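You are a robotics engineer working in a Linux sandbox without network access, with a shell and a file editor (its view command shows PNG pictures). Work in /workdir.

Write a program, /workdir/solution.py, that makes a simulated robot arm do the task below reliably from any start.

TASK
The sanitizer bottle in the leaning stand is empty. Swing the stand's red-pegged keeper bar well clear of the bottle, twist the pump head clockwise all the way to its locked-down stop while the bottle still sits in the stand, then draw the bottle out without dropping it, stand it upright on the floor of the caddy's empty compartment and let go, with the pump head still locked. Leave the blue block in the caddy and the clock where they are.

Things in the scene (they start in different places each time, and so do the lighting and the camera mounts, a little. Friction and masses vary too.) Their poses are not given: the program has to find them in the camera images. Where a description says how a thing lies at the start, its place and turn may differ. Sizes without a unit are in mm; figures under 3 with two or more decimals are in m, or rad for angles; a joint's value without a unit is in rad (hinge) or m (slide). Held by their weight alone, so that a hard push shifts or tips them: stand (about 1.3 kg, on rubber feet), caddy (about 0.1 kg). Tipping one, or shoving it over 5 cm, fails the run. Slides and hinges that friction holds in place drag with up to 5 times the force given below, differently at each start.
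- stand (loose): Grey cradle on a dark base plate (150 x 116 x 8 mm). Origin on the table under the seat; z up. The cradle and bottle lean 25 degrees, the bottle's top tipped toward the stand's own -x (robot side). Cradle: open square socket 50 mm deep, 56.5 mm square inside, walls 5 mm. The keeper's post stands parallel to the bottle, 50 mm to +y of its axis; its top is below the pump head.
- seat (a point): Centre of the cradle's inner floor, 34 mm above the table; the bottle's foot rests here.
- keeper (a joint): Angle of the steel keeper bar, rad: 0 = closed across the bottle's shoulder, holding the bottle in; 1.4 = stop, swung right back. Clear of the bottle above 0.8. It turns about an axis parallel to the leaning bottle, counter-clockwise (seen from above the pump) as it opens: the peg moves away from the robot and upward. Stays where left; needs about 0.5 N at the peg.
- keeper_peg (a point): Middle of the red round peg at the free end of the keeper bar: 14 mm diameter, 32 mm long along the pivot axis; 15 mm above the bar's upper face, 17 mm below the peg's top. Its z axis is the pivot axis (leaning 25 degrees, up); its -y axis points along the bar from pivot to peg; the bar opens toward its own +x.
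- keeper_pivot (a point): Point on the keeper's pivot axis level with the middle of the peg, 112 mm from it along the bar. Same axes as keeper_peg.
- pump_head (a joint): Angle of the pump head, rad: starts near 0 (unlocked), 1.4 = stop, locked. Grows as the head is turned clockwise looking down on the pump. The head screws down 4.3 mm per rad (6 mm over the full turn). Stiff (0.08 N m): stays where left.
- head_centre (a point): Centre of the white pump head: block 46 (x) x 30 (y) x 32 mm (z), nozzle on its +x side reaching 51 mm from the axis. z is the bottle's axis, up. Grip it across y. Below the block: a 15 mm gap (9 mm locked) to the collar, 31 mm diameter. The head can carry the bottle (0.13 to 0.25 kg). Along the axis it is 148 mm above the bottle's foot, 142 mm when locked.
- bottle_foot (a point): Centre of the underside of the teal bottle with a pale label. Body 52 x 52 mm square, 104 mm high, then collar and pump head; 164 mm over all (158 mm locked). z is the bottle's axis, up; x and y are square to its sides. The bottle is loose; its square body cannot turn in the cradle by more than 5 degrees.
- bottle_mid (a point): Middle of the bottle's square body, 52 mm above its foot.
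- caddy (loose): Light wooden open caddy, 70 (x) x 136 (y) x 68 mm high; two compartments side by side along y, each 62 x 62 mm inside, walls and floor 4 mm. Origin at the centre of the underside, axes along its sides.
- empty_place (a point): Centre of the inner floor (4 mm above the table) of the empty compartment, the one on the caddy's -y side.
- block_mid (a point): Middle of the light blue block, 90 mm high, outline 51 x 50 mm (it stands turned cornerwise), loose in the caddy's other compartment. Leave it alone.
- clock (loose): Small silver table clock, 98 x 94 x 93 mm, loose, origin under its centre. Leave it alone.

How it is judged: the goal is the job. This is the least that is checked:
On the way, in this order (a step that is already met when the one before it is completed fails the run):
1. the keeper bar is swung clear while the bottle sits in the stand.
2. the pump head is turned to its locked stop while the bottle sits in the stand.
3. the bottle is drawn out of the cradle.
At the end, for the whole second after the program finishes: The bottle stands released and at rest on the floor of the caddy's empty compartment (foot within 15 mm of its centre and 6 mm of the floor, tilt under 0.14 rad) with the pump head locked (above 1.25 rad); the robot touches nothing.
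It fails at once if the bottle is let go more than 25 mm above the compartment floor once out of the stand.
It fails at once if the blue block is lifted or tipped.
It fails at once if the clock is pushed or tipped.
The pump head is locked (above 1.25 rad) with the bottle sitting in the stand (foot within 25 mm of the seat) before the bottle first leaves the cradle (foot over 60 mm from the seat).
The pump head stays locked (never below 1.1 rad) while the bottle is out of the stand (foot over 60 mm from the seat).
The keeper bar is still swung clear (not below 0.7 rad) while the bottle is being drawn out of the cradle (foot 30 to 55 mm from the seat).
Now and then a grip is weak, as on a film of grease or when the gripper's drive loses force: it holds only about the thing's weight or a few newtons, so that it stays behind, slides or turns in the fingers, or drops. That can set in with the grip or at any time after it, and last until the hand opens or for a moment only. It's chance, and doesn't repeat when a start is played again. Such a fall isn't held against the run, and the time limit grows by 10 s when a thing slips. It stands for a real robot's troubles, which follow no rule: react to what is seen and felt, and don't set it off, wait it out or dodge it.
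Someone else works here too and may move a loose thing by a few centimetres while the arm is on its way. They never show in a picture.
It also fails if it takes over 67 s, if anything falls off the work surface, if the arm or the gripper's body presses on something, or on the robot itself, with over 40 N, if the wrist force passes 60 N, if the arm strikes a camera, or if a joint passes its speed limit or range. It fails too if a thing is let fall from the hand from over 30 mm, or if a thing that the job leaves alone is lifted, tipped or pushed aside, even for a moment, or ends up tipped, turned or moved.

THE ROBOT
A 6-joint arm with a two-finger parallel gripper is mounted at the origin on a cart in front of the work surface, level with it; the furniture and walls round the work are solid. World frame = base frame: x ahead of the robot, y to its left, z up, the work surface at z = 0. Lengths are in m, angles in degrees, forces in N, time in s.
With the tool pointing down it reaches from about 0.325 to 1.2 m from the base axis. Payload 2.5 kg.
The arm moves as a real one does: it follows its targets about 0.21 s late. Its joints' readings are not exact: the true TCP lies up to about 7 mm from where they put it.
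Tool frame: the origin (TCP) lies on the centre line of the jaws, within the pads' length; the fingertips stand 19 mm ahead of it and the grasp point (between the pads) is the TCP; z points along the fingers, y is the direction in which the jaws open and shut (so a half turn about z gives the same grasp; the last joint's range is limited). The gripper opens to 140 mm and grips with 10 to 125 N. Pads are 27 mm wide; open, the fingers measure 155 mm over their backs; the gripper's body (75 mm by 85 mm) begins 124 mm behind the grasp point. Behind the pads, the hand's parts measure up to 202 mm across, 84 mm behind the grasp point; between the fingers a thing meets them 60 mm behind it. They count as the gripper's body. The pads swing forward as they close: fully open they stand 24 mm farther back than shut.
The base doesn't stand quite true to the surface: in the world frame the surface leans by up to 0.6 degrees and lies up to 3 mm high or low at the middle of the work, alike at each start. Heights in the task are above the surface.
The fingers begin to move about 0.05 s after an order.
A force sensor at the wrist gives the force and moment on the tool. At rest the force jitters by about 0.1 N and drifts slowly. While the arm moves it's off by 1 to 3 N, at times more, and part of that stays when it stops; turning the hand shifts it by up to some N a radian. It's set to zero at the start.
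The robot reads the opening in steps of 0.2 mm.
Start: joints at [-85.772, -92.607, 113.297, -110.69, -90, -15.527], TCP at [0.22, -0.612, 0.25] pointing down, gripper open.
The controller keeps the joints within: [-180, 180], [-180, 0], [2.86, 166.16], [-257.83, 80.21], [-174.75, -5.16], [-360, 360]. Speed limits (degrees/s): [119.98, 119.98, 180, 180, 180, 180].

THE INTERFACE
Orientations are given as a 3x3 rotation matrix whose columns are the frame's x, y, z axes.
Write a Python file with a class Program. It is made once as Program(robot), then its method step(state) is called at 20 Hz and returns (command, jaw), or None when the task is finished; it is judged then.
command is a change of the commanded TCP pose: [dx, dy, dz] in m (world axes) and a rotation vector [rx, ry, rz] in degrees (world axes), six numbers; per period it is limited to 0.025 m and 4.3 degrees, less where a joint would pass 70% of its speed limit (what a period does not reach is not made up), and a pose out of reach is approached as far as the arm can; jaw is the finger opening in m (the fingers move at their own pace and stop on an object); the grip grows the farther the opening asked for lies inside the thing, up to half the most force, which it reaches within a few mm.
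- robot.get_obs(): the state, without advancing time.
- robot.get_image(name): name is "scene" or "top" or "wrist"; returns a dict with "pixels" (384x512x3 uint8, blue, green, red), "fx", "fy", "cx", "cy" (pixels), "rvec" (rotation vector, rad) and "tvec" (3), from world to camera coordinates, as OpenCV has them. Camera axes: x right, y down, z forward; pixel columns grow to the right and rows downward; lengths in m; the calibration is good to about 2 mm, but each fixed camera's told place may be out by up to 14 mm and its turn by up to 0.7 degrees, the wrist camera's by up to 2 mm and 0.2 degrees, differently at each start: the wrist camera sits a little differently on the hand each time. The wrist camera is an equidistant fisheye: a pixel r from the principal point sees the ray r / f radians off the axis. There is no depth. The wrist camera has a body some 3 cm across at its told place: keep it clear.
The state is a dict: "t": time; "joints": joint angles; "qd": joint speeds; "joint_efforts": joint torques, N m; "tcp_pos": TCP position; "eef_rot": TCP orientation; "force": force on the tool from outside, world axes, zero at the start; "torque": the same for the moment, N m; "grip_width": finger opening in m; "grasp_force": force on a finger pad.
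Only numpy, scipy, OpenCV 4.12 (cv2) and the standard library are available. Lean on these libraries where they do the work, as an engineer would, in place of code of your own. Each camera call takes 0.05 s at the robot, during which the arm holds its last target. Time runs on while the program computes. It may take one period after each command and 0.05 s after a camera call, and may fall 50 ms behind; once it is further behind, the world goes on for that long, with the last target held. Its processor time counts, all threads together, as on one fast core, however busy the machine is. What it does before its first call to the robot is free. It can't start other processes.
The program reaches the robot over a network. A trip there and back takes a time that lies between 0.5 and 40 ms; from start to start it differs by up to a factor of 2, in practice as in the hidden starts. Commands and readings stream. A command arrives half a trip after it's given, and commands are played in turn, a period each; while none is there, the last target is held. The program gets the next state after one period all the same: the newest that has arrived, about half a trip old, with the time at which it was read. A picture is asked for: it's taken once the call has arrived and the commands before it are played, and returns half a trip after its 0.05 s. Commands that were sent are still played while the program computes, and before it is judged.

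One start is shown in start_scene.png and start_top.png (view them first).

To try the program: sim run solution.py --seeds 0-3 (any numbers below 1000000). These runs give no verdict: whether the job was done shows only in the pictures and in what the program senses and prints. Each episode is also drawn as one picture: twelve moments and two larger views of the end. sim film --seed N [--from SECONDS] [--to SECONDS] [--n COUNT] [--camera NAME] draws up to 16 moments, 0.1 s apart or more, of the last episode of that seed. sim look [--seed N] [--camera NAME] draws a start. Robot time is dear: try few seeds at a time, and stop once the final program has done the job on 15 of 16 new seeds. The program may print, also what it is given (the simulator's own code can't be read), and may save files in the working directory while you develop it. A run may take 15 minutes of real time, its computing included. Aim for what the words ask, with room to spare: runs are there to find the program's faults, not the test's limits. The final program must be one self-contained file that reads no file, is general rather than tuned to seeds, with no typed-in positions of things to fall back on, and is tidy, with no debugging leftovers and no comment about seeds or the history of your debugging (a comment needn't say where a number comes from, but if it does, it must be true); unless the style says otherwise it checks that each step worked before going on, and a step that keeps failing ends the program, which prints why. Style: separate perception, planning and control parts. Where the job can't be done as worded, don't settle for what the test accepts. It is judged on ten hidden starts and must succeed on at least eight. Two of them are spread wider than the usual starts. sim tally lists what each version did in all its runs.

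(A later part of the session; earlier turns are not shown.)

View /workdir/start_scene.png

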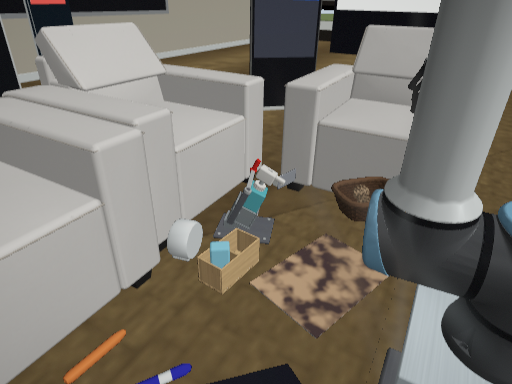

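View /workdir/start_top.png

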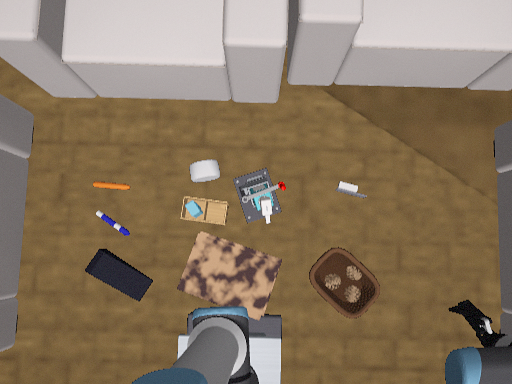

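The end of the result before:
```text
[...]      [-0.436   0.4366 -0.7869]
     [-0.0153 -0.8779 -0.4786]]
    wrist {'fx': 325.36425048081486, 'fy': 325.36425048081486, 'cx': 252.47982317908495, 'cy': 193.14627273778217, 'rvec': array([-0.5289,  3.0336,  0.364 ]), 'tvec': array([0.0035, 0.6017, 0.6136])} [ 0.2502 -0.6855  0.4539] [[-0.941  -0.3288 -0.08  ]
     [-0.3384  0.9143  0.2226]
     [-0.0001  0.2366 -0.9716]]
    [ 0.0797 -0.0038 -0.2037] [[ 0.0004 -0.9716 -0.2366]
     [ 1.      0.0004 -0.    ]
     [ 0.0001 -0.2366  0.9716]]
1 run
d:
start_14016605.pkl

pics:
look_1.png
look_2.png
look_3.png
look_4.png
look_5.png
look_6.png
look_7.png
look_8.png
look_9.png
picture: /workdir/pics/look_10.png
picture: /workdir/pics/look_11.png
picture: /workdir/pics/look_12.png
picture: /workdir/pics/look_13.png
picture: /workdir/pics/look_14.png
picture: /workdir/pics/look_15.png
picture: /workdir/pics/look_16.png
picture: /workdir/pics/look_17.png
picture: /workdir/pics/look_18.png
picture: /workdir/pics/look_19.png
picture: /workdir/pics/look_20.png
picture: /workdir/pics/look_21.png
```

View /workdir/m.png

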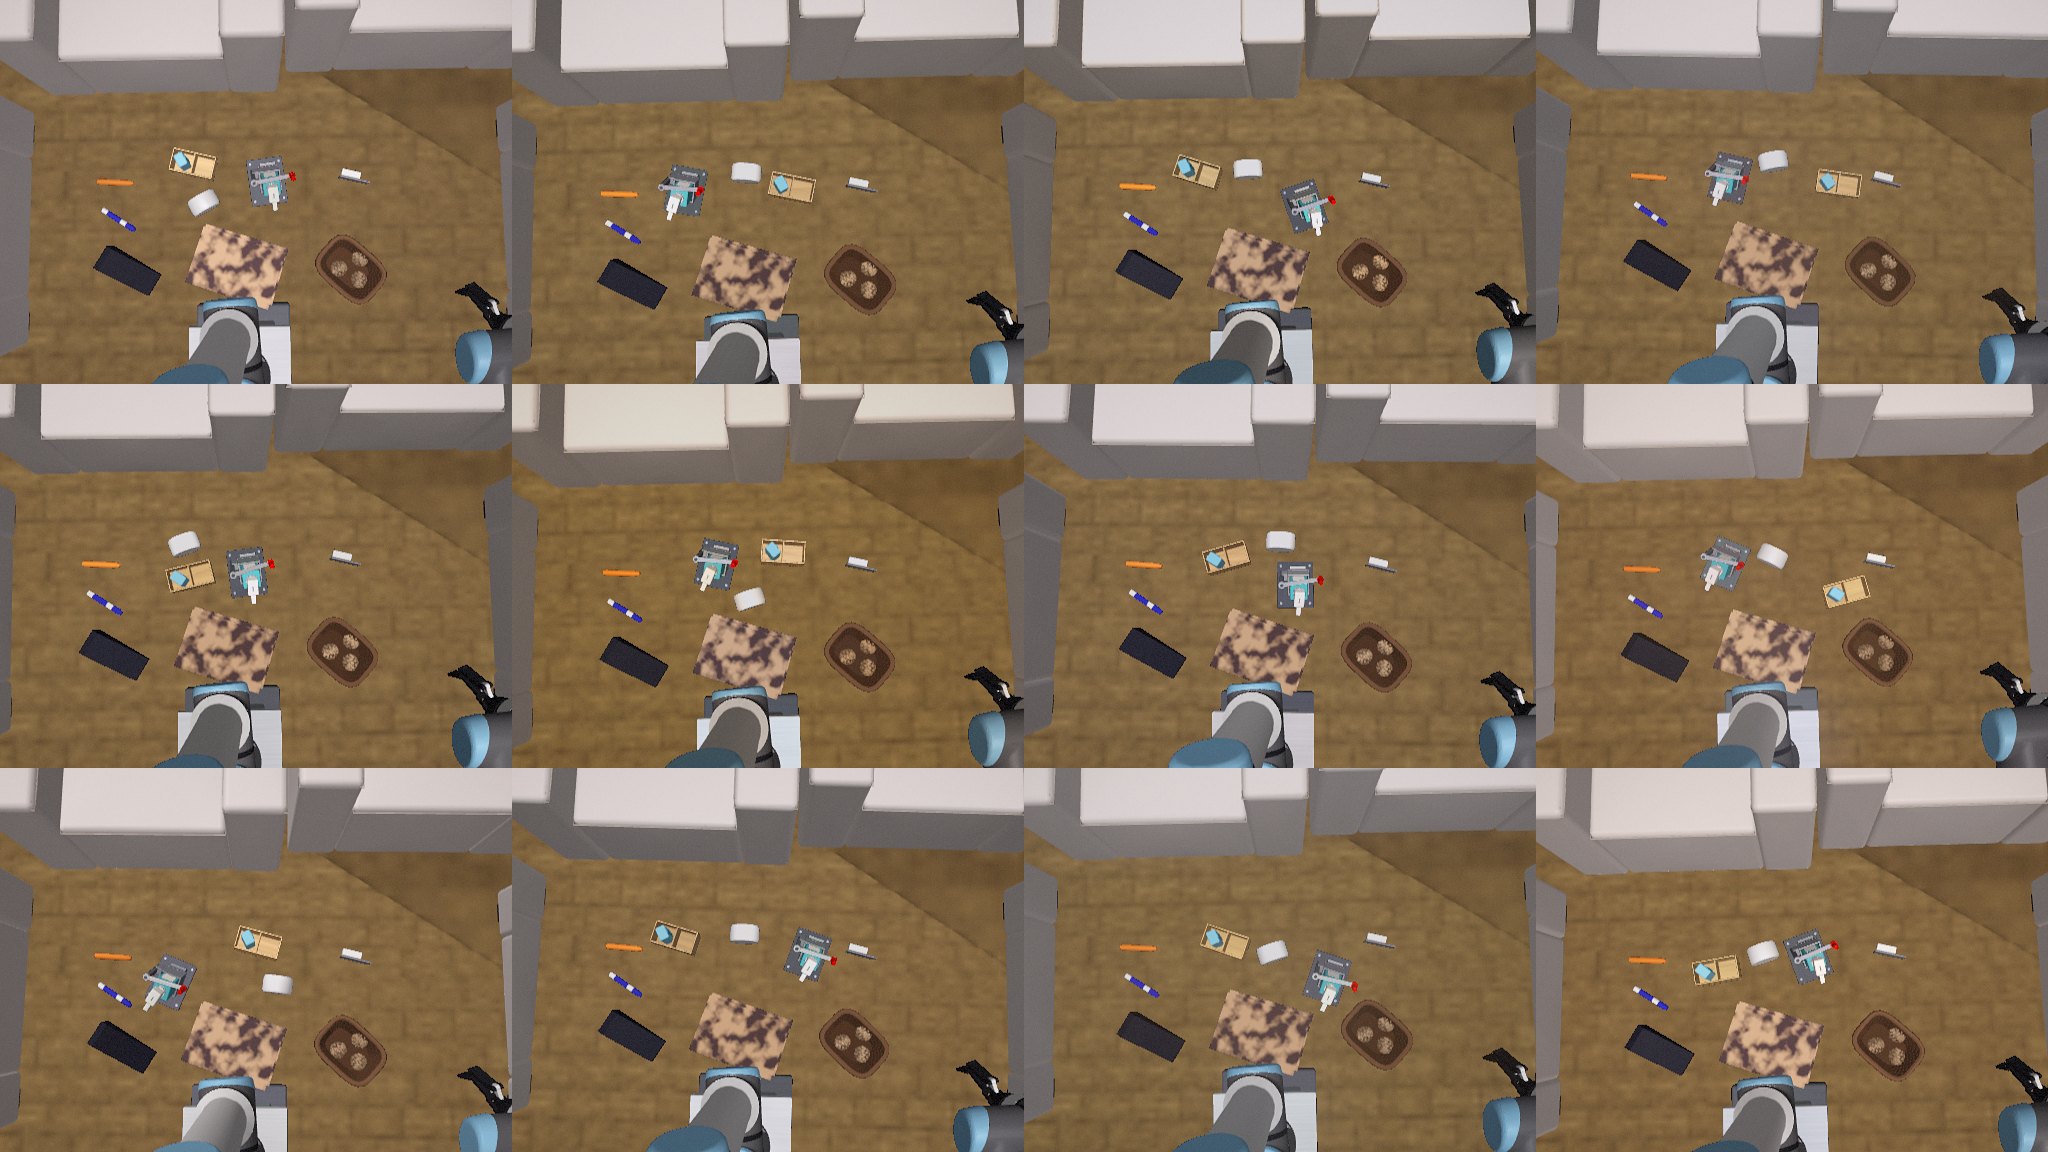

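```bash
cd /workdir; cat > e1.py <<'E'
import numpy as np, cv2, pickle, time
from scipy.spatial.transform import Rotation as Ro
np.set_printoptions(precision=4,suppress=True)
def Rz(a): return Ro.from_euler('z',a).as_matrix()
def Ry(a): return Ro.from_euler('y',a).as_matrix()
DOWN=np.diag([1.,-1,-1])
def bp(im,uv,z):
    R=cv2.Rodrigues(np.array(im['rvec'],float))[0]; c=-R.T@np.array(im['tvec'])
    d=R.T@np.array([(uv[0]-im['cx'])/im['fx'],(uv[1]-im['cy'])/im['fy'],1]); return c+d*(z-c[2])/d[2]
def big(m):
    n,l,s,c=cv2.connectedComponentsWithStats(m); i=1+np.argmax(s[1:,4]); return c[i]
class Program:
    def __init__(s, robot):
        s.r=robot; s.g=s.run(); s.jaw=.14; s.log=[]; s.tr=[]
    def step(s, st):
        s.st=st
        c=next(s.g,None)
        if c is None:
            pickle.dump((s.log,s.tr),open('/workdir/d/e1_%d.pkl'%(time.time()*1000%1e8),'wb')); return None
        s.tr.append((st,s.p.copy(),s.R.copy()))
        return c,s.jaw
    def move(s,p,R,v=.35,w=60):
        p0,R0=s.p.copy(),s.R.copy(); rv=Ro.from_matrix(R@R0.T).as_rotvec()
        n=int(max(np.linalg.norm(p-p0)/v,np.degrees(np.linalg.norm(rv))/w,.4)*1.5*20)
        for i in range(1,n+1):
            u=i/n; u=u*u*(3-2*u); q=p0+(p-p0)*u; Q=Ro.from_rotvec(rv*u).as_matrix()@R0
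            c=np.r_[q-s.p,Ro.from_matrix(Q@s.R.T).as_rotvec(degrees=True)]; s.p,s.R=q,Q
            yield c
        for i in range(12): yield np.zeros(6)
        print(s.st['t'],s.st['tcp_pos']-s.p,Ro.from_matrix(s.st['eef_rot']@s.R.T).as_rotvec(degrees=True),s.st['joints'],s.st['force'])
    def snap(s,n):
        im=s.r.get_image(n); s.log.append((n,im,s.st)); return im
    def run(s):
        s.p=s.st['tcp_pos'].copy(); s.R=s.st['eef_rot'].copy()
        im=s.snap('top'); s.snap('scene'); h=cv2.cvtColor(im['pixels'],cv2.COLOR_BGR2HSV)
        h[:100]=0; h[260:]=0
        red=cv2.inRange(h,(0,150,90),(5,255,255))|cv2.inRange(h,(172,150,90),(180,255,255))
        peg=bp(im,big(red),.15); blk=bp(im,big(cv2.inRange(h,(94,60,150),(105,200,255))),.09)
        print(peg,blk)
        c=peg+[.03,.06,0]; c[2]=.1
        yield from s.move(np.r_[c[:2]-[.03,0],.3],DOWN); s.snap('wrist')
        L=Ry(np.radians(-25)); hd=peg+[-.03,.06,.02]
        yield from s.move(hd+L[:,2]*.12,L@DOWN); s.snap('wrist')
        yield from s.move(hd+L[:,2]*.06,L@DOWN); s.snap('wrist'); s.snap('scene')
        s.jaw=.03
        yield from s.move(hd+[0,0,.08],Rz(-1.2)@Ry(-.2)@DOWN); s.snap('wrist')
        s.jaw=.14
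        yield from s.move(hd+[0,-.02,.08],Rz(1.2)@Ry(-.2)@DOWN); s.snap('wrist')
        yield from s.move(hd+[-.02,0,.1],Ry(.25)@DOWN); s.snap('wrist')
        yield from s.move(np.r_[blk[0],blk[1]-.06,.28],DOWN); s.snap('wrist')
        yield from s.move(np.r_[blk[0],blk[1]-.06,.16],DOWN); s.snap('wrist')
E
sim run e1.py --seeds 0-1; cat > dump.py <<'E'
import sys,pickle,cv2,numpy as np
log=pickle.load(open(sys.argv[1],'rb'))[0]
ims=[l[1]['pixels'] for l in log]
while len(ims)%4: ims.append(ims[0]*0)
cv2.imwrite(sys.argv[2],np.vstack([np.hstack(ims[i:i+4]) for i in range(0,len(ims),4)]))
E
i=0; for f in $(ls -tr d/e1*); do mv $f d/x$i.pkl; python3 dump.py d/x$i.pkl m$i.png; i=$((i+1)); done
```

View /workdir/m0.png

View /workdir/m1.png

```text
seed 0: ran (20.58 s)
  peaks (forces smoothed over 0.04 s; joint_speed as a share of its limit): {'wrist_N': 2.25, 'joint_speed': 0.39}
  printed:
    [0.5821 0.0683 0.15  ] [ 0.6392 -0.1654  0.09  ]
    4.225 [-0. -0.  0.] [ 0.0008 -0.0013 -0.0045] [  -4.5427  -99.6184  114.2208 -104.6036  -89.9991   -4.5382] [-6.5523 -3.0015 -0.0467]
    5.4917 [ 0.0001 -0.     -0.    ] [ 0.0012  0.0345 -0.0011] [  -7.5191 -121.1723  138.2332 -131.8375  -86.8332   -6.822 ] [-5.5815 -2.9888 -2.1154]
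    6.7583 [-0.      0.      0.0001] [ 0.001  -0.001   0.0007] [  -7.0005 -114.6953  141.16   -141.3017  -87.0462   -6.3505] [-5.8284 -2.8548 -2.0349]
    9.1917 [ 0. -0.  0.] [-0.002  -0.0032  0.0139] [   1.8967 -101.1702  122.2991 -114.9769 -100.8051   70.274 ] [-0.2652 -0.2843 -1.1148]
    13.2583 [ 0. -0.  0.] [ 0.0007 -0.0001 -0.0084] [ -14.2969 -104.9129  124.5271 -111.0205  -78.6256  -82.9033] [-5.7503 -9.6958 -0.9713]
    15.725 [ 0. -0. -0.] [ 0.0035 -0.0055  0.0115] [ -4.2803 -95.5143 111.8661 -92.0715 -91.0572  -4.1599] [-6.4816 -3.0821  1.2505]
    17.9417 [-0.      0.0001 -0.    ] [ 0.0015  0.0039 -0.0024] [ -34.295   -90.8668  108.453  -107.5821  -90.0009  -34.2926] [-6.6598 -2.7822 -0.0059]
    19.2083 [-0.      0.      0.0001] [ 0.0023  0.0022 -0.0018] [ -34.3001  -85.9096  116.5374 -120.6246  -89.9993  -34.2983] [-6.5069 -2.9611 -0.0212]
seed 1: ran (19.67 s)
  peaks (forces smoothed over 0.04 s; joint_speed as a share of its limit): {'wrist_N': 2.27, 'joint_speed': 0.4}
  printed:
    [ 0.6028 -0.2818  0.15  ] [0.5952 0.2507 0.09  ]
    3.0833 [-0. -0. -0.] [ 0.0007 -0.0004 -0.0078] [ -35.9233  -94.9174  110.1821 -105.2646  -89.9992  -35.9155] [ 1.5544  4.4856 -0.0496]
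    4.35 [ 0.0001 -0.      0.    ] [ 0.0035  0.0314 -0.0041] [ -53.792  -114.5337  133.1409 -123.9857  -70.0856  -51.0715] [-0.2994  4.7644  1.4747]
    5.6167 [-0.      0.      0.0001] [0.0013 0.0005 0.0005] [ -51.038  -108.7254  135.9755 -133.5906  -70.8149  -48.2583] [-0.2513  4.6393  1.5251]
    8.0583 [ 0. -0.  0.] [-0.0015 -0.0038  0.014 ] [ -33.8866  -99.531   122.2601 -122.1775  -96.5184   34.3153] [-0.2495  0.8778  0.9634]
    12.125 [0. 0. 0.] [ 0.0007 -0.0004 -0.0076] [ -45.192   -94.9273  115.1397 -105.51    -79.5375 -114.3701] [-2.2233  6.7319  0.6174]
    14.6 [ 0. -0. -0.] [ 0.003  -0.0041  0.0122] [-34.1349 -91.0364 108.1773 -95.2105 -97.9779 -33.3126] [ 2.1776  4.5904 -1.1909]
    17.0167 [-0.     -0.0001 -0.    ] [-0.0001  0.0036  0.0019] [   1.5979  -96.0961  113.3242 -107.2244  -90.        1.596 ] [ 1.4696  4.5425 -0.0522]
    18.2833 [-0.     -0.      0.0001] [ 0.0004  0.0025 -0.0007] [   1.6028  -90.9501  121.7493 -120.7968  -89.9995    1.6035] [1.5815 4.4928 0.304 ]
seed 0 drawn, picture: /workdir/pics/film_3_0.png
seed 1 drawn, picture: /workdir/pics/film_3_1.png
2 run
```

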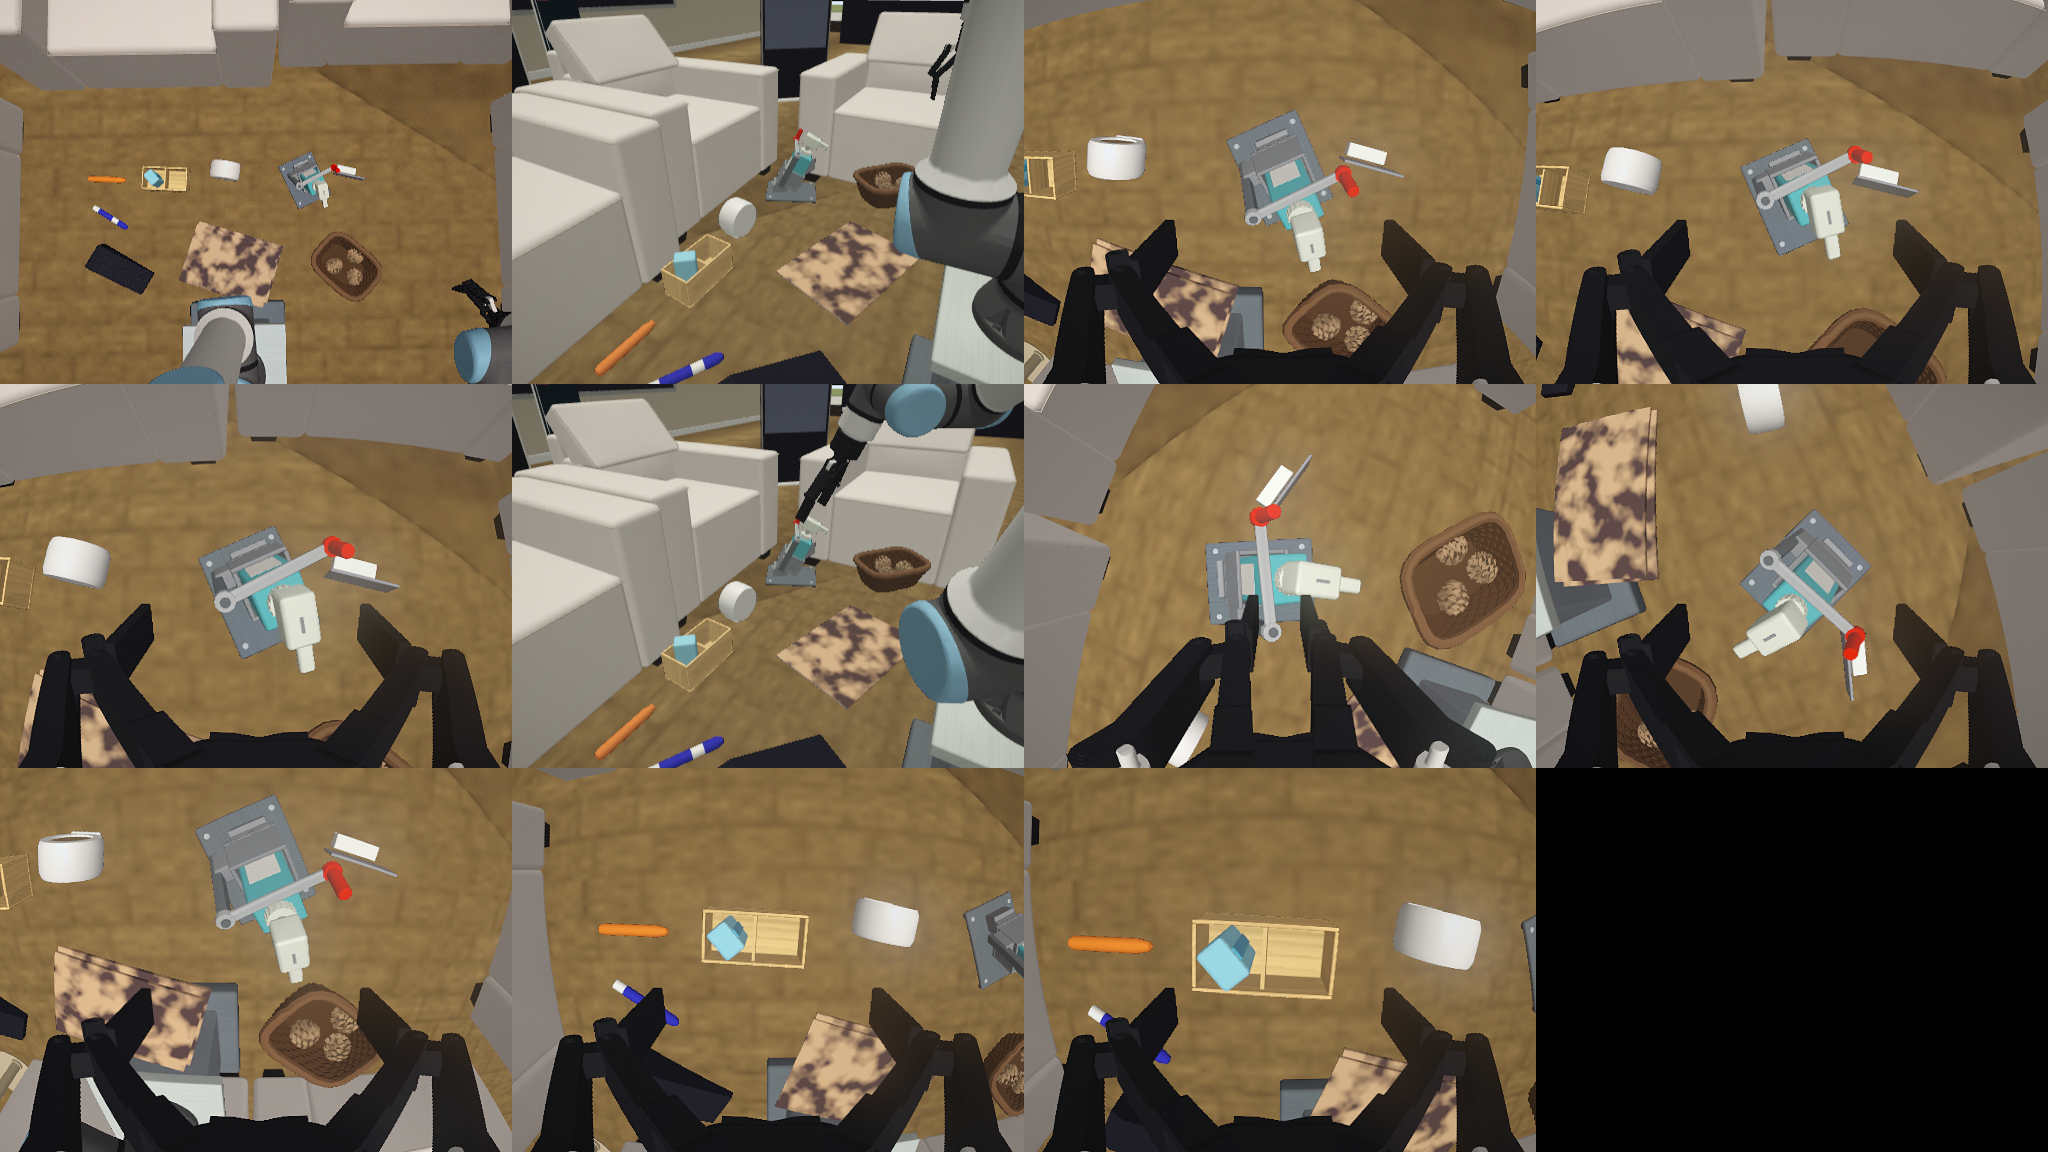

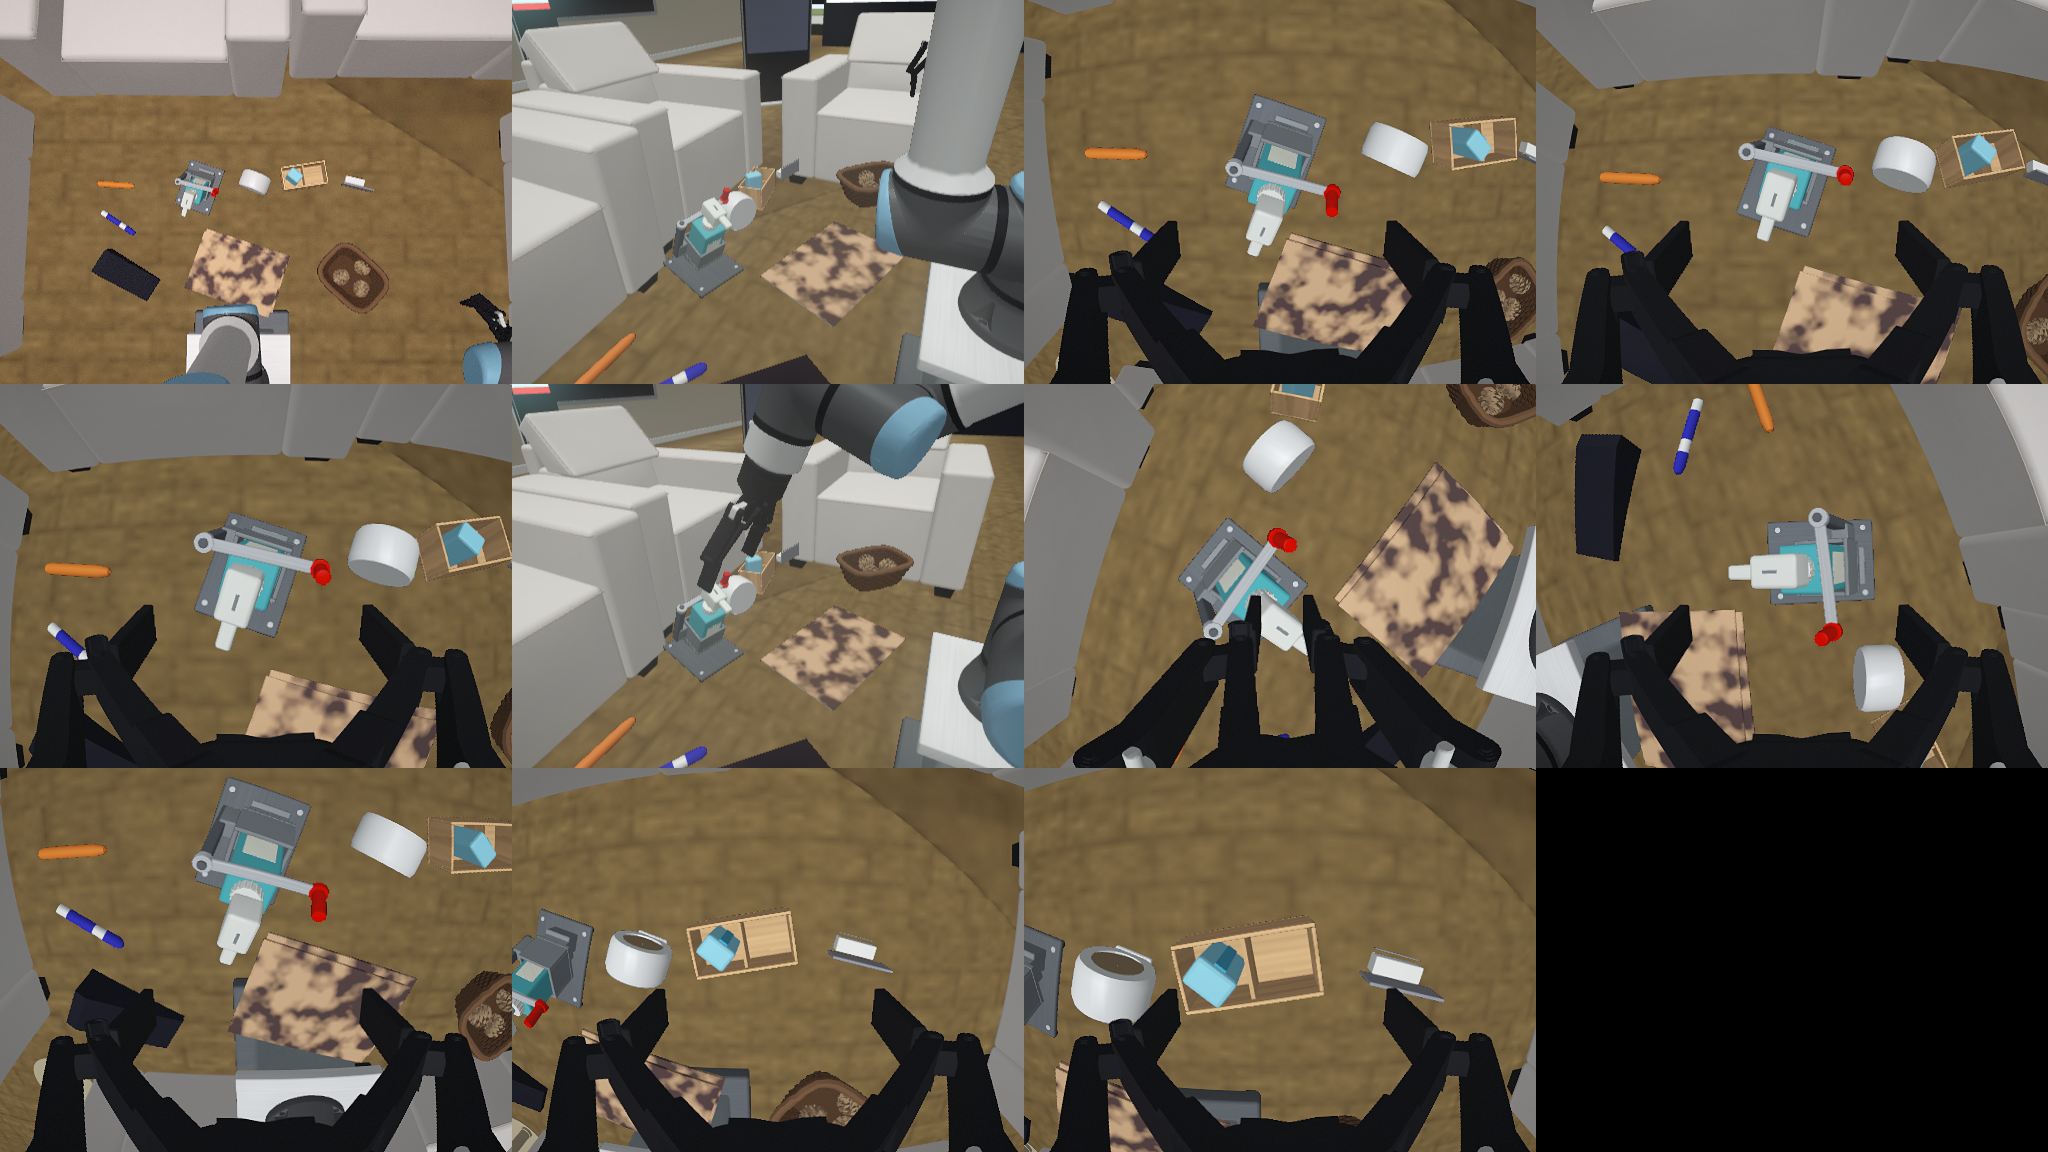

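```bash
cd /workdir; cat > z.py <<'E'
import pickle,cv2,numpy as np
log=pickle.load(open('d/x0.pkl','rb'))[0]
out=[]
for i,(x,y) in zip((2,4,6,7,8,10),((180,90),(180,120),(160,100),(170,110),(180,10),(150,100))):
    im=log[i][1]['pixels'][y:y+200,x:x+180]
    out.append(cv2.resize(im,None,fx=4,fy=4,interpolation=cv2.INTER_CUBIC))
cv2.imwrite('m.png',np.vstack([np.hstack(out[:3]),np.hstack(out[3:])]))
E
python3 z.py
```

View /workdir/m.png

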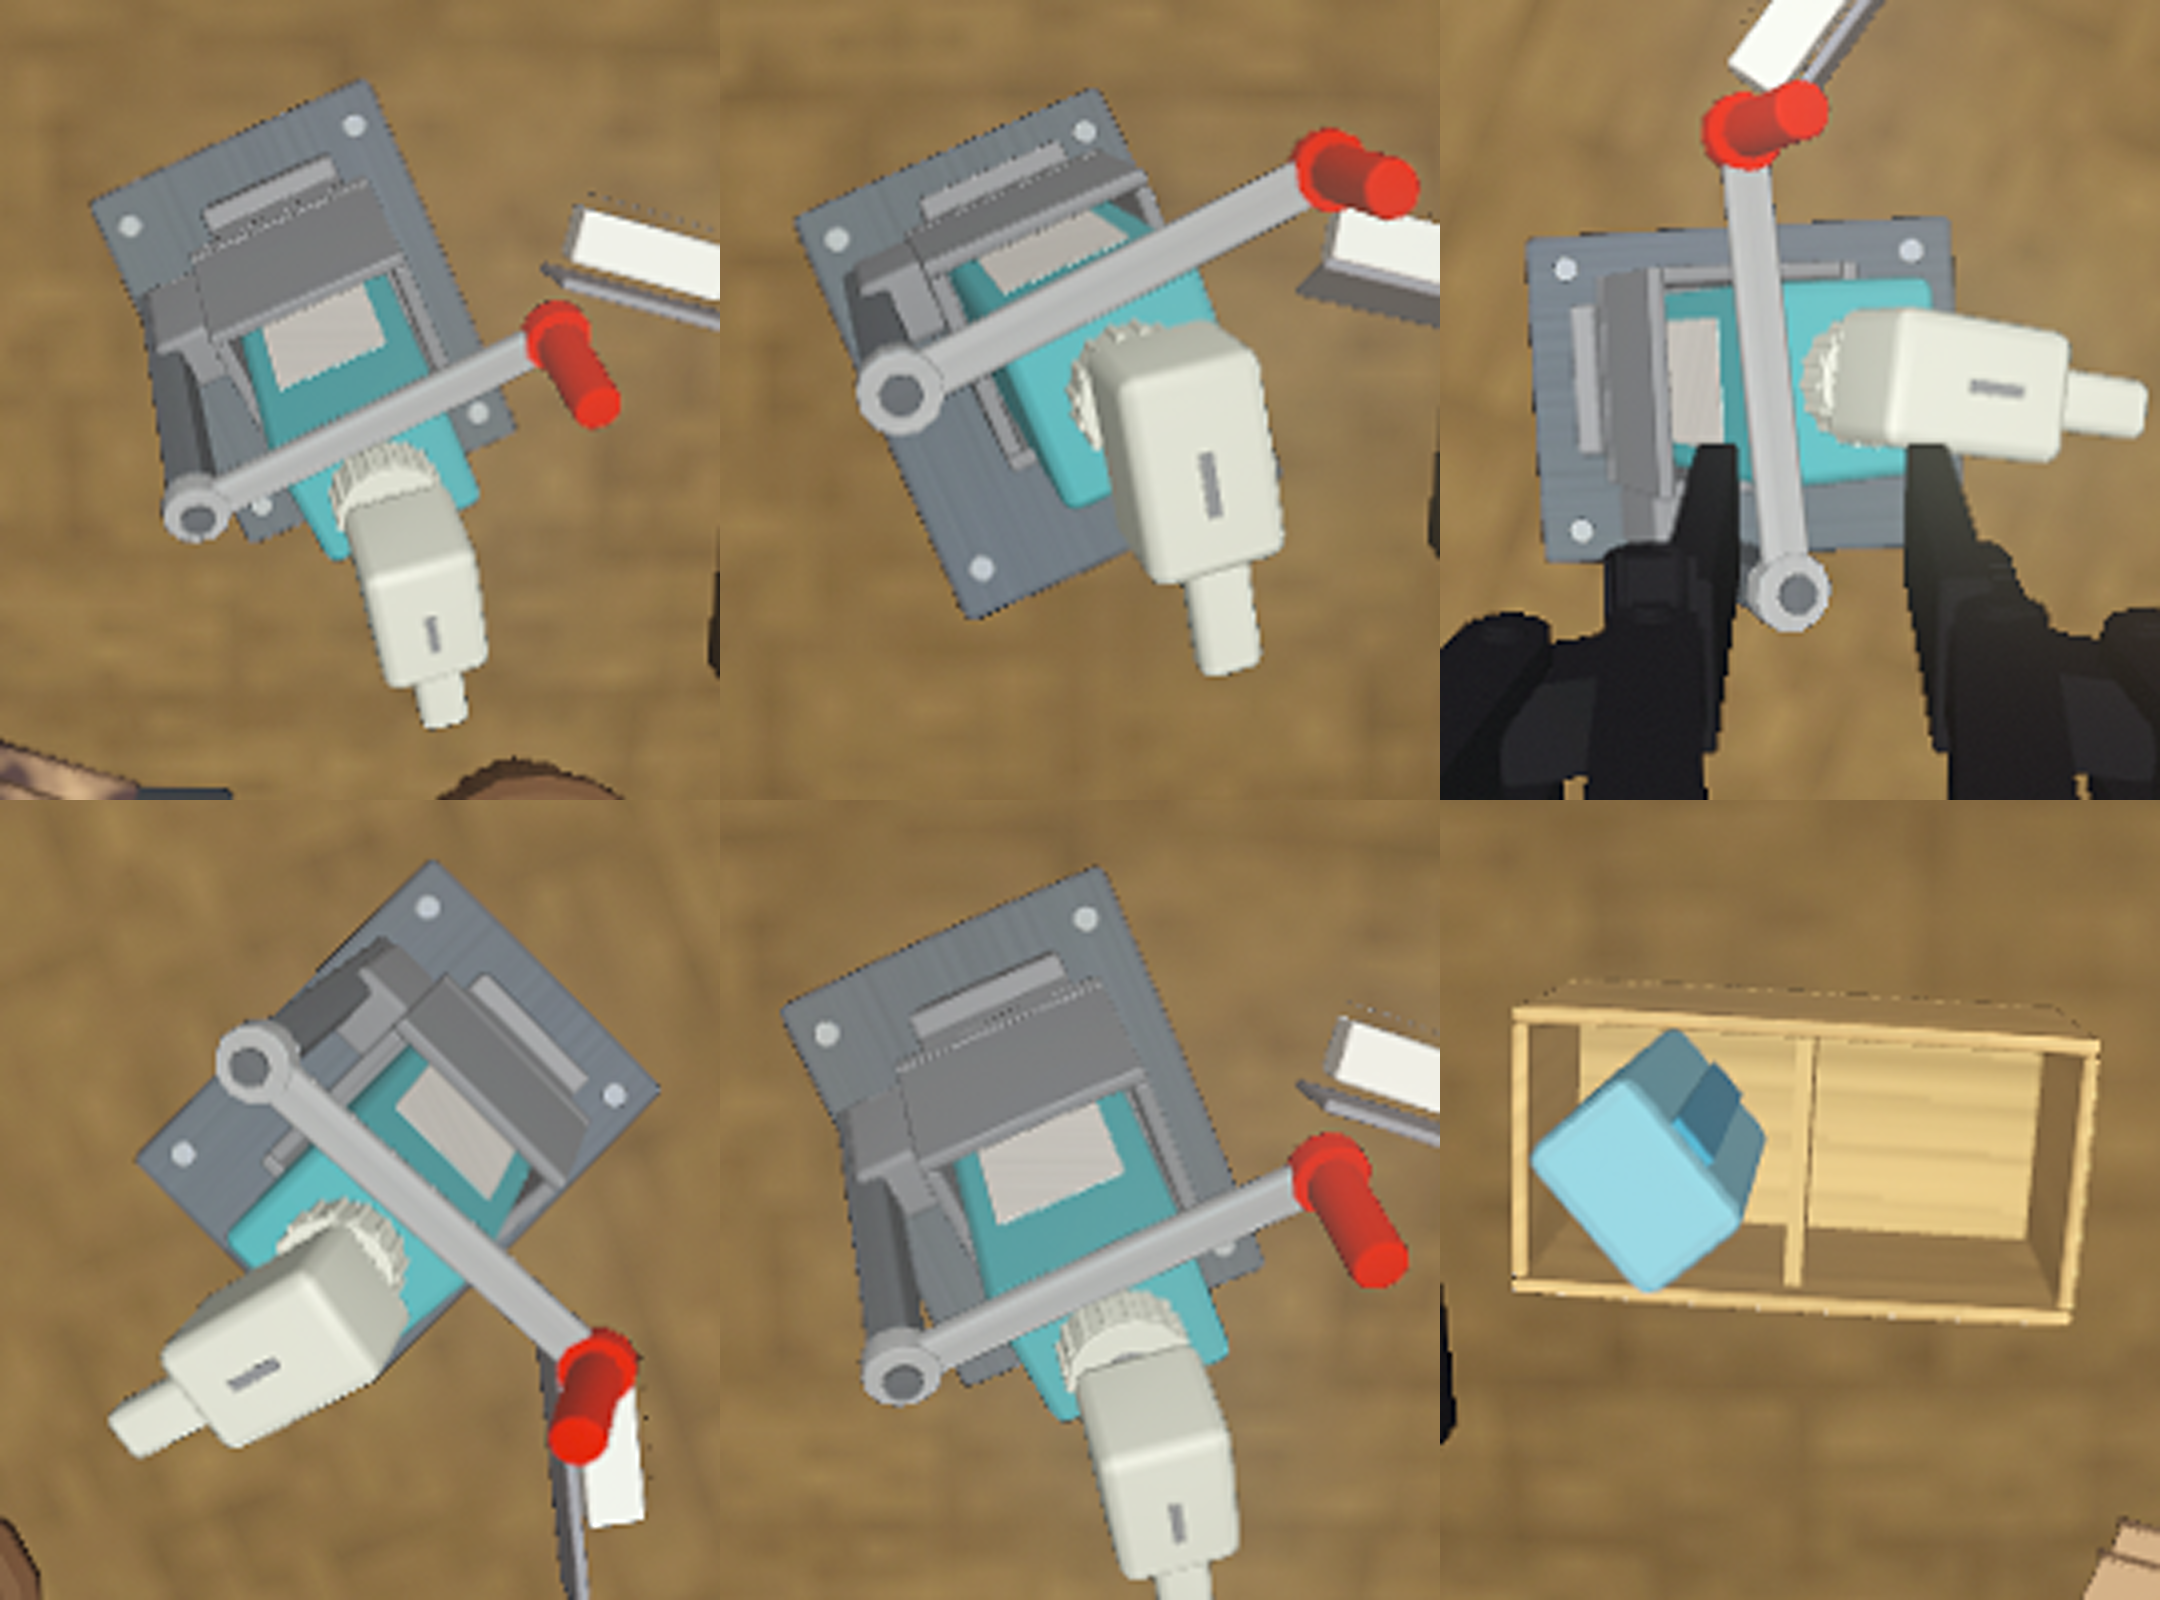

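```bash
cd /workdir; cat > tri.py <<'E'
import pickle,cv2,numpy as np
from scipy.spatial.transform import Rotation as Ro
np.set_printoptions(precision=1,suppress=True)
log=pickle.load(open('d/x0.pkl','rb'))[0]
V=list(zip((2,4,6,7,8,10),((180,90),(180,120),(160,100),(170,110),(180,10),(150,100))))
def ray(p):
    k=p[0]//720+3*(p[1]//800); i,(x,y)=V[k]; im=log[i][1]
    u=x+(p[0]%720+.5)/4-.5; v=y+(p[1]%800+.5)/4-.5
    a=np.array([(u-im['cx'])/im['fx'],(v-im['cy'])/im['fy']]); r=np.linalg.norm(a)
    d=np.r_[a/r*np.sin(r),np.cos(r)]
    R=cv2.Rodrigues(np.array(im['rvec'],float))[0]; return -R.T@im['tvec'],R.T@d
def tri(ps):
    A=0;b=0;rs=[ray(p) for p in ps]
    for c,d in rs: M=np.eye(3)-np.outer(d,d);A=A+M;b=b+M@c
    x=np.linalg.solve(A,b); return x*1e3,np.array([np.linalg.norm(np.cross(x-c,d)) for c,d in rs])*1e3
F=dict(s_pp=[(129,226),(837,239),(1581,530),(428,907),(826,1033)],s_pm=[(354,125),(1085,131),(1565,268),(614,1095),(1085,918)],
s_mp=[(262,505),(981,568),(182,1154)],s_mm=[(478,412),(1911,250),(1224,1246)],
c_pp=[(89,205),(794,219),(1547,562),(433,858),(781,1010)],c_pm=[(366,78),(1098,87),(1526,240),(660,1088),(1101,866)],
c_mp=[(254,544),(972,621),(135,1159),(966,1388)],c_mm=[(517,428),(1949,216),(1265,1269)],
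piv=[(198,519),(900,394),(1797,594),(248,1067),(902,1381)],peg=[(597,403),(1392,188),(1801,109),(578,1438),(1381,1264)],
slot=[(432,634),(1210,485),(1997,389),(253,1374),(1177,1523)],noz=[(446,725),(1231,673),(2146,409),(123,1438)],
lab1=[(279,391),(1008,293),(1722,443),(396,1107),(1000,1225)],lab2=[(385,343),(1719,319),(488,1199),(1124,1170)],
sh_mp=[(335,560),(1071,508),(228,1240),(1063,1422)],sh_mm=[(480,497),(1930,280),(1229,1353)],
rim_pp=[(214,340),(1668,497),(396,1022),(922,1160)],rim_pm=[(402,255),(1143,171),(1660,268),(565,1186),(1144,1070)])
P={}
for k,v in F.items(): P[k],e=tri(v); print(k,P[k],e)
y=P['s_pp']-P['s_pm']+P['s_mp']-P['s_mm']; x=P['s_pp']+P['s_pm']-P['s_mp']-P['s_mm']
yaw=(np.arctan2(x[1],x[0])+np.arctan2(y[1],y[0])-np.pi/2)/2; print(np.degrees(yaw))
o=np.mean([P[k] for k in('c_pp','c_pm','c_mp','c_mm')],0); R=Ro.from_euler('z',yaw).as_matrix(); L=Ro.from_euler('y',-25,degrees=True).as_matrix()
for k in P: q=R.T@(P[k]-o); print(k,q,L.T@q)
E
python3 tri.py
```

```text
s_pp [ 637.2 -159.    20.5] [1.6 0.5 1.8 2.  1.1]
s_pm [ 674.4 -242.4   22.6] [1.4 0.6 1.8 2.4 1.3]
s_mp [ 527.5 -208.    19.4] [1.6 0.7 1.7]
s_mm [ 567.4 -289.5   28.7] [0.9 1.4 0.9]
c_pp [ 645.2 -143.4   17.7] [1.5 0.7 1.5 1.6 0.5]
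c_pm [ 691.7 -246.9   19.1] [1.5 1.1 1.7 2.1 0.8]
c_mp [ 510.5 -203.9   17.1] [0.8 1.5 1.2 2. ]
c_mm [ 559.4 -305.2   25. ] [1.2 1.6 1.8]
piv [ 567.9 -193.1  157.8] [1.2 0.4 1.9 2.4 1.2]
peg [ 607.4 -297.3  187.1] [1.7 0.7 1.6 2.  1.1]
slot [ 546.2 -256.4  189.5] [1.3 0.5 1.9 2.1 1.1]
noz [ 507.1 -264.9  165.2] [1.8 0.3 2.  1.6]
lab1 [ 597.9 -216.3  125. ] [2.  1.  3.  1.7 1.2]
lab2 [ 611.8 -247.2  123.4] [1.3 1.4 2.  0.9]
sh_mp [ 543.7 -232.4  126.3] [1.1 0.4 1.6 0.5]
sh_mm [ 565.  -276.   127.8] [0.5 1.4 1. ]
rim_pp [ 608.4 -194.3   96.8] [1.1 2.  2.4 0.9]
rim_pm [ 635.2 -254.   103.1] [1.7 0.7 0.8 2.3 1.2]
24.47841804144775
s_pp [59.7 45.2  0.8] [ 54.4  45.2 -24.5]
s_pm [ 58.9 -46.1   2.9] [ 54.6 -46.1 -22.3]
s_mp [-60.6  46.1  -0.3] [-55.   46.1  25.3]
s_mm [-58.  -44.6   9. ] [-48.7 -44.6  32.7]
c_pp [73.4 56.1 -2.1] [ 65.6  56.1 -32.9]
c_pm [ 72.7 -57.4  -0.6] [ 65.7 -57.4 -31.3]
c_mp [-74.3  56.9  -2.6] [-68.4  56.9  29. ]
c_mm [-71.8 -55.6   5.2] [-62.9 -55.6  35.1]
piv [-17.6  42.9 138.1] [ 42.4  42.9 132.6]
peg [-24.8 -68.4 167.3] [ 48.2 -68.4 162.1]
slot [-63.5  -5.7 169.7] [ 14.2  -5.7 180.7]
noz [-102.7    2.7  145.5] [-31.6   2.7 175.2]
lab1 [  0.1   9.3 105.3] [44.6  9.3 95.4]
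lab2 [ -0.  -24.6 103.7] [ 43.8 -24.6  94. ]
sh_mp [-55.9  17.1 106.5] [ -5.6  17.1 120.2]
sh_mm [-54.6 -31.4 108.1] [ -3.8 -31.4 121.1]
rim_pp [18.7 25.  77. ] [49.5 25.  61.9]
rim_pm [ 18.4 -40.4  83.4] [ 51.9 -40.4  67.8]
```

```bash
cd /workdir; cat >> tri.py <<'E'
print('BA')
from scipy.optimize import least_squares
keys=list(F)
def res(x):
    X=x[:3*len(keys)].reshape(-1,3); D=x[3*len(keys):].reshape(5,6); r=[]
    for j,k in enumerate(keys):
        for p in F[k]:
            v=p[0]//720+3*(p[1]//800); c,d=ray(p); c=c*1e3+D[v,:3]; d=Ro.from_rotvec(D[v,3:]).apply(d)
            q=X[j]-c; r+=list(np.cross(q/np.linalg.norm(q),d)*325/.25)
    r+=list(D[:,:3].ravel()/3)+list(D[:,3:].ravel()/.006)
    g=dict(zip(keys,X)); n=np.linalg.norm
    r+=[(n(g['c_pp']-g['c_pm'])-116)/.3,(n(g['c_pp']-g['c_mp'])-150)/.3,(n(g['c_mm']-g['c_mp'])-116)/.3,(n(g['c_mm']-g['c_pm'])-150)/.3]
    return np.array(r)
s=least_squares(res,np.r_[np.ravel([P[k] for k in keys]),np.zeros(30)],x_scale='jac',loss='soft_l1'); print(np.std(s.fun))
P=dict(zip(keys,s.x[:-30].reshape(-1,3))); print(s.x[-30:].reshape(5,6)*[1,1,1,573,573,573])
o=np.mean([P[k] for k in('c_pp','c_pm','c_mp','c_mm')],0); print(o)
y=P['c_pp']-P['c_pm']+P['c_mp']-P['c_mm']; x=P['c_pp']+P['c_pm']-P['c_mp']-P['c_mm']
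R=Ro.align_vectors([x/300,y/232],[[1,0,0],[0,1,0]])[0]; print(R.as_euler('xyz',degrees=True)); R=R.as_matrix()
for k in P: q=R.T@(P[k]-o); print(k,q,L.T@q)
E
python3 tri.py | sed -n '/BA/,$p'
```

```text
BA
0.9008937717402753
[[ 1.  -2.   1.   0.4 -0.2 -2.1]
 [-0.9 -0.4 -1.4  1.5  0.6 -0.1]
 [-1.5  1.2  0.6 -2.   1.  -0.2]
 [ 1.6  1.2  0.1  0.7  1.   0.4]
 [-0.2 -0.2 -0.3 -0.8 -2.5  2.8]]
[ 601.1 -225.5    8.5]
[-0.3 -0.1 24.2]
s_pp [61.1 46.8  2.9] [ 56.6  46.8 -23.2]
s_pm [ 60.9 -46.5   3.8] [ 56.8 -46.5 -22.3]
s_mp [-60.6  47.    4. ] [-53.2  47.   29.2]
s_mm [-60.7 -46.3   4.5] [-53.2 -46.3  29.8]
c_pp [75.  58.  -0.2] [ 67.9  58.  -31.9]
c_pm [ 75.1 -58.    0.2] [ 68.1 -58.  -31.6]
c_mp [-75.   57.9   0.2] [-67.9  57.9  31.9]
c_mm [-75.1 -57.9  -0.2] [-68.1 -57.9  31.6]
piv [-17.2  42.9 144.9] [ 45.6  42.9 138.6]
peg [-24.1 -70.2 173.6] [ 51.5 -70.2 167.5]
slot [-63.6  -6.8 176.6] [ 16.9  -6.8 186.9]
noz [-103.3    2.   152.3] [-29.3   2.  181.7]
lab1 [  0.7   9.3 110.2] [47.2  9.3 99.6]
lab2 [  0.8 -25.4 108.6] [ 46.6 -25.4  98.1]
sh_mp [-55.8  16.5 112.4] [ -3.   16.5 125.4]
sh_mm [-56.7 -32.9 109. ] [ -5.3 -32.9 122.7]
rim_pp [19.5 25.3 81.6] [52.2 25.3 65.7]
rim_pm [ 19.9 -41.2  88. ] [ 55.3 -41.2  71.3]
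```

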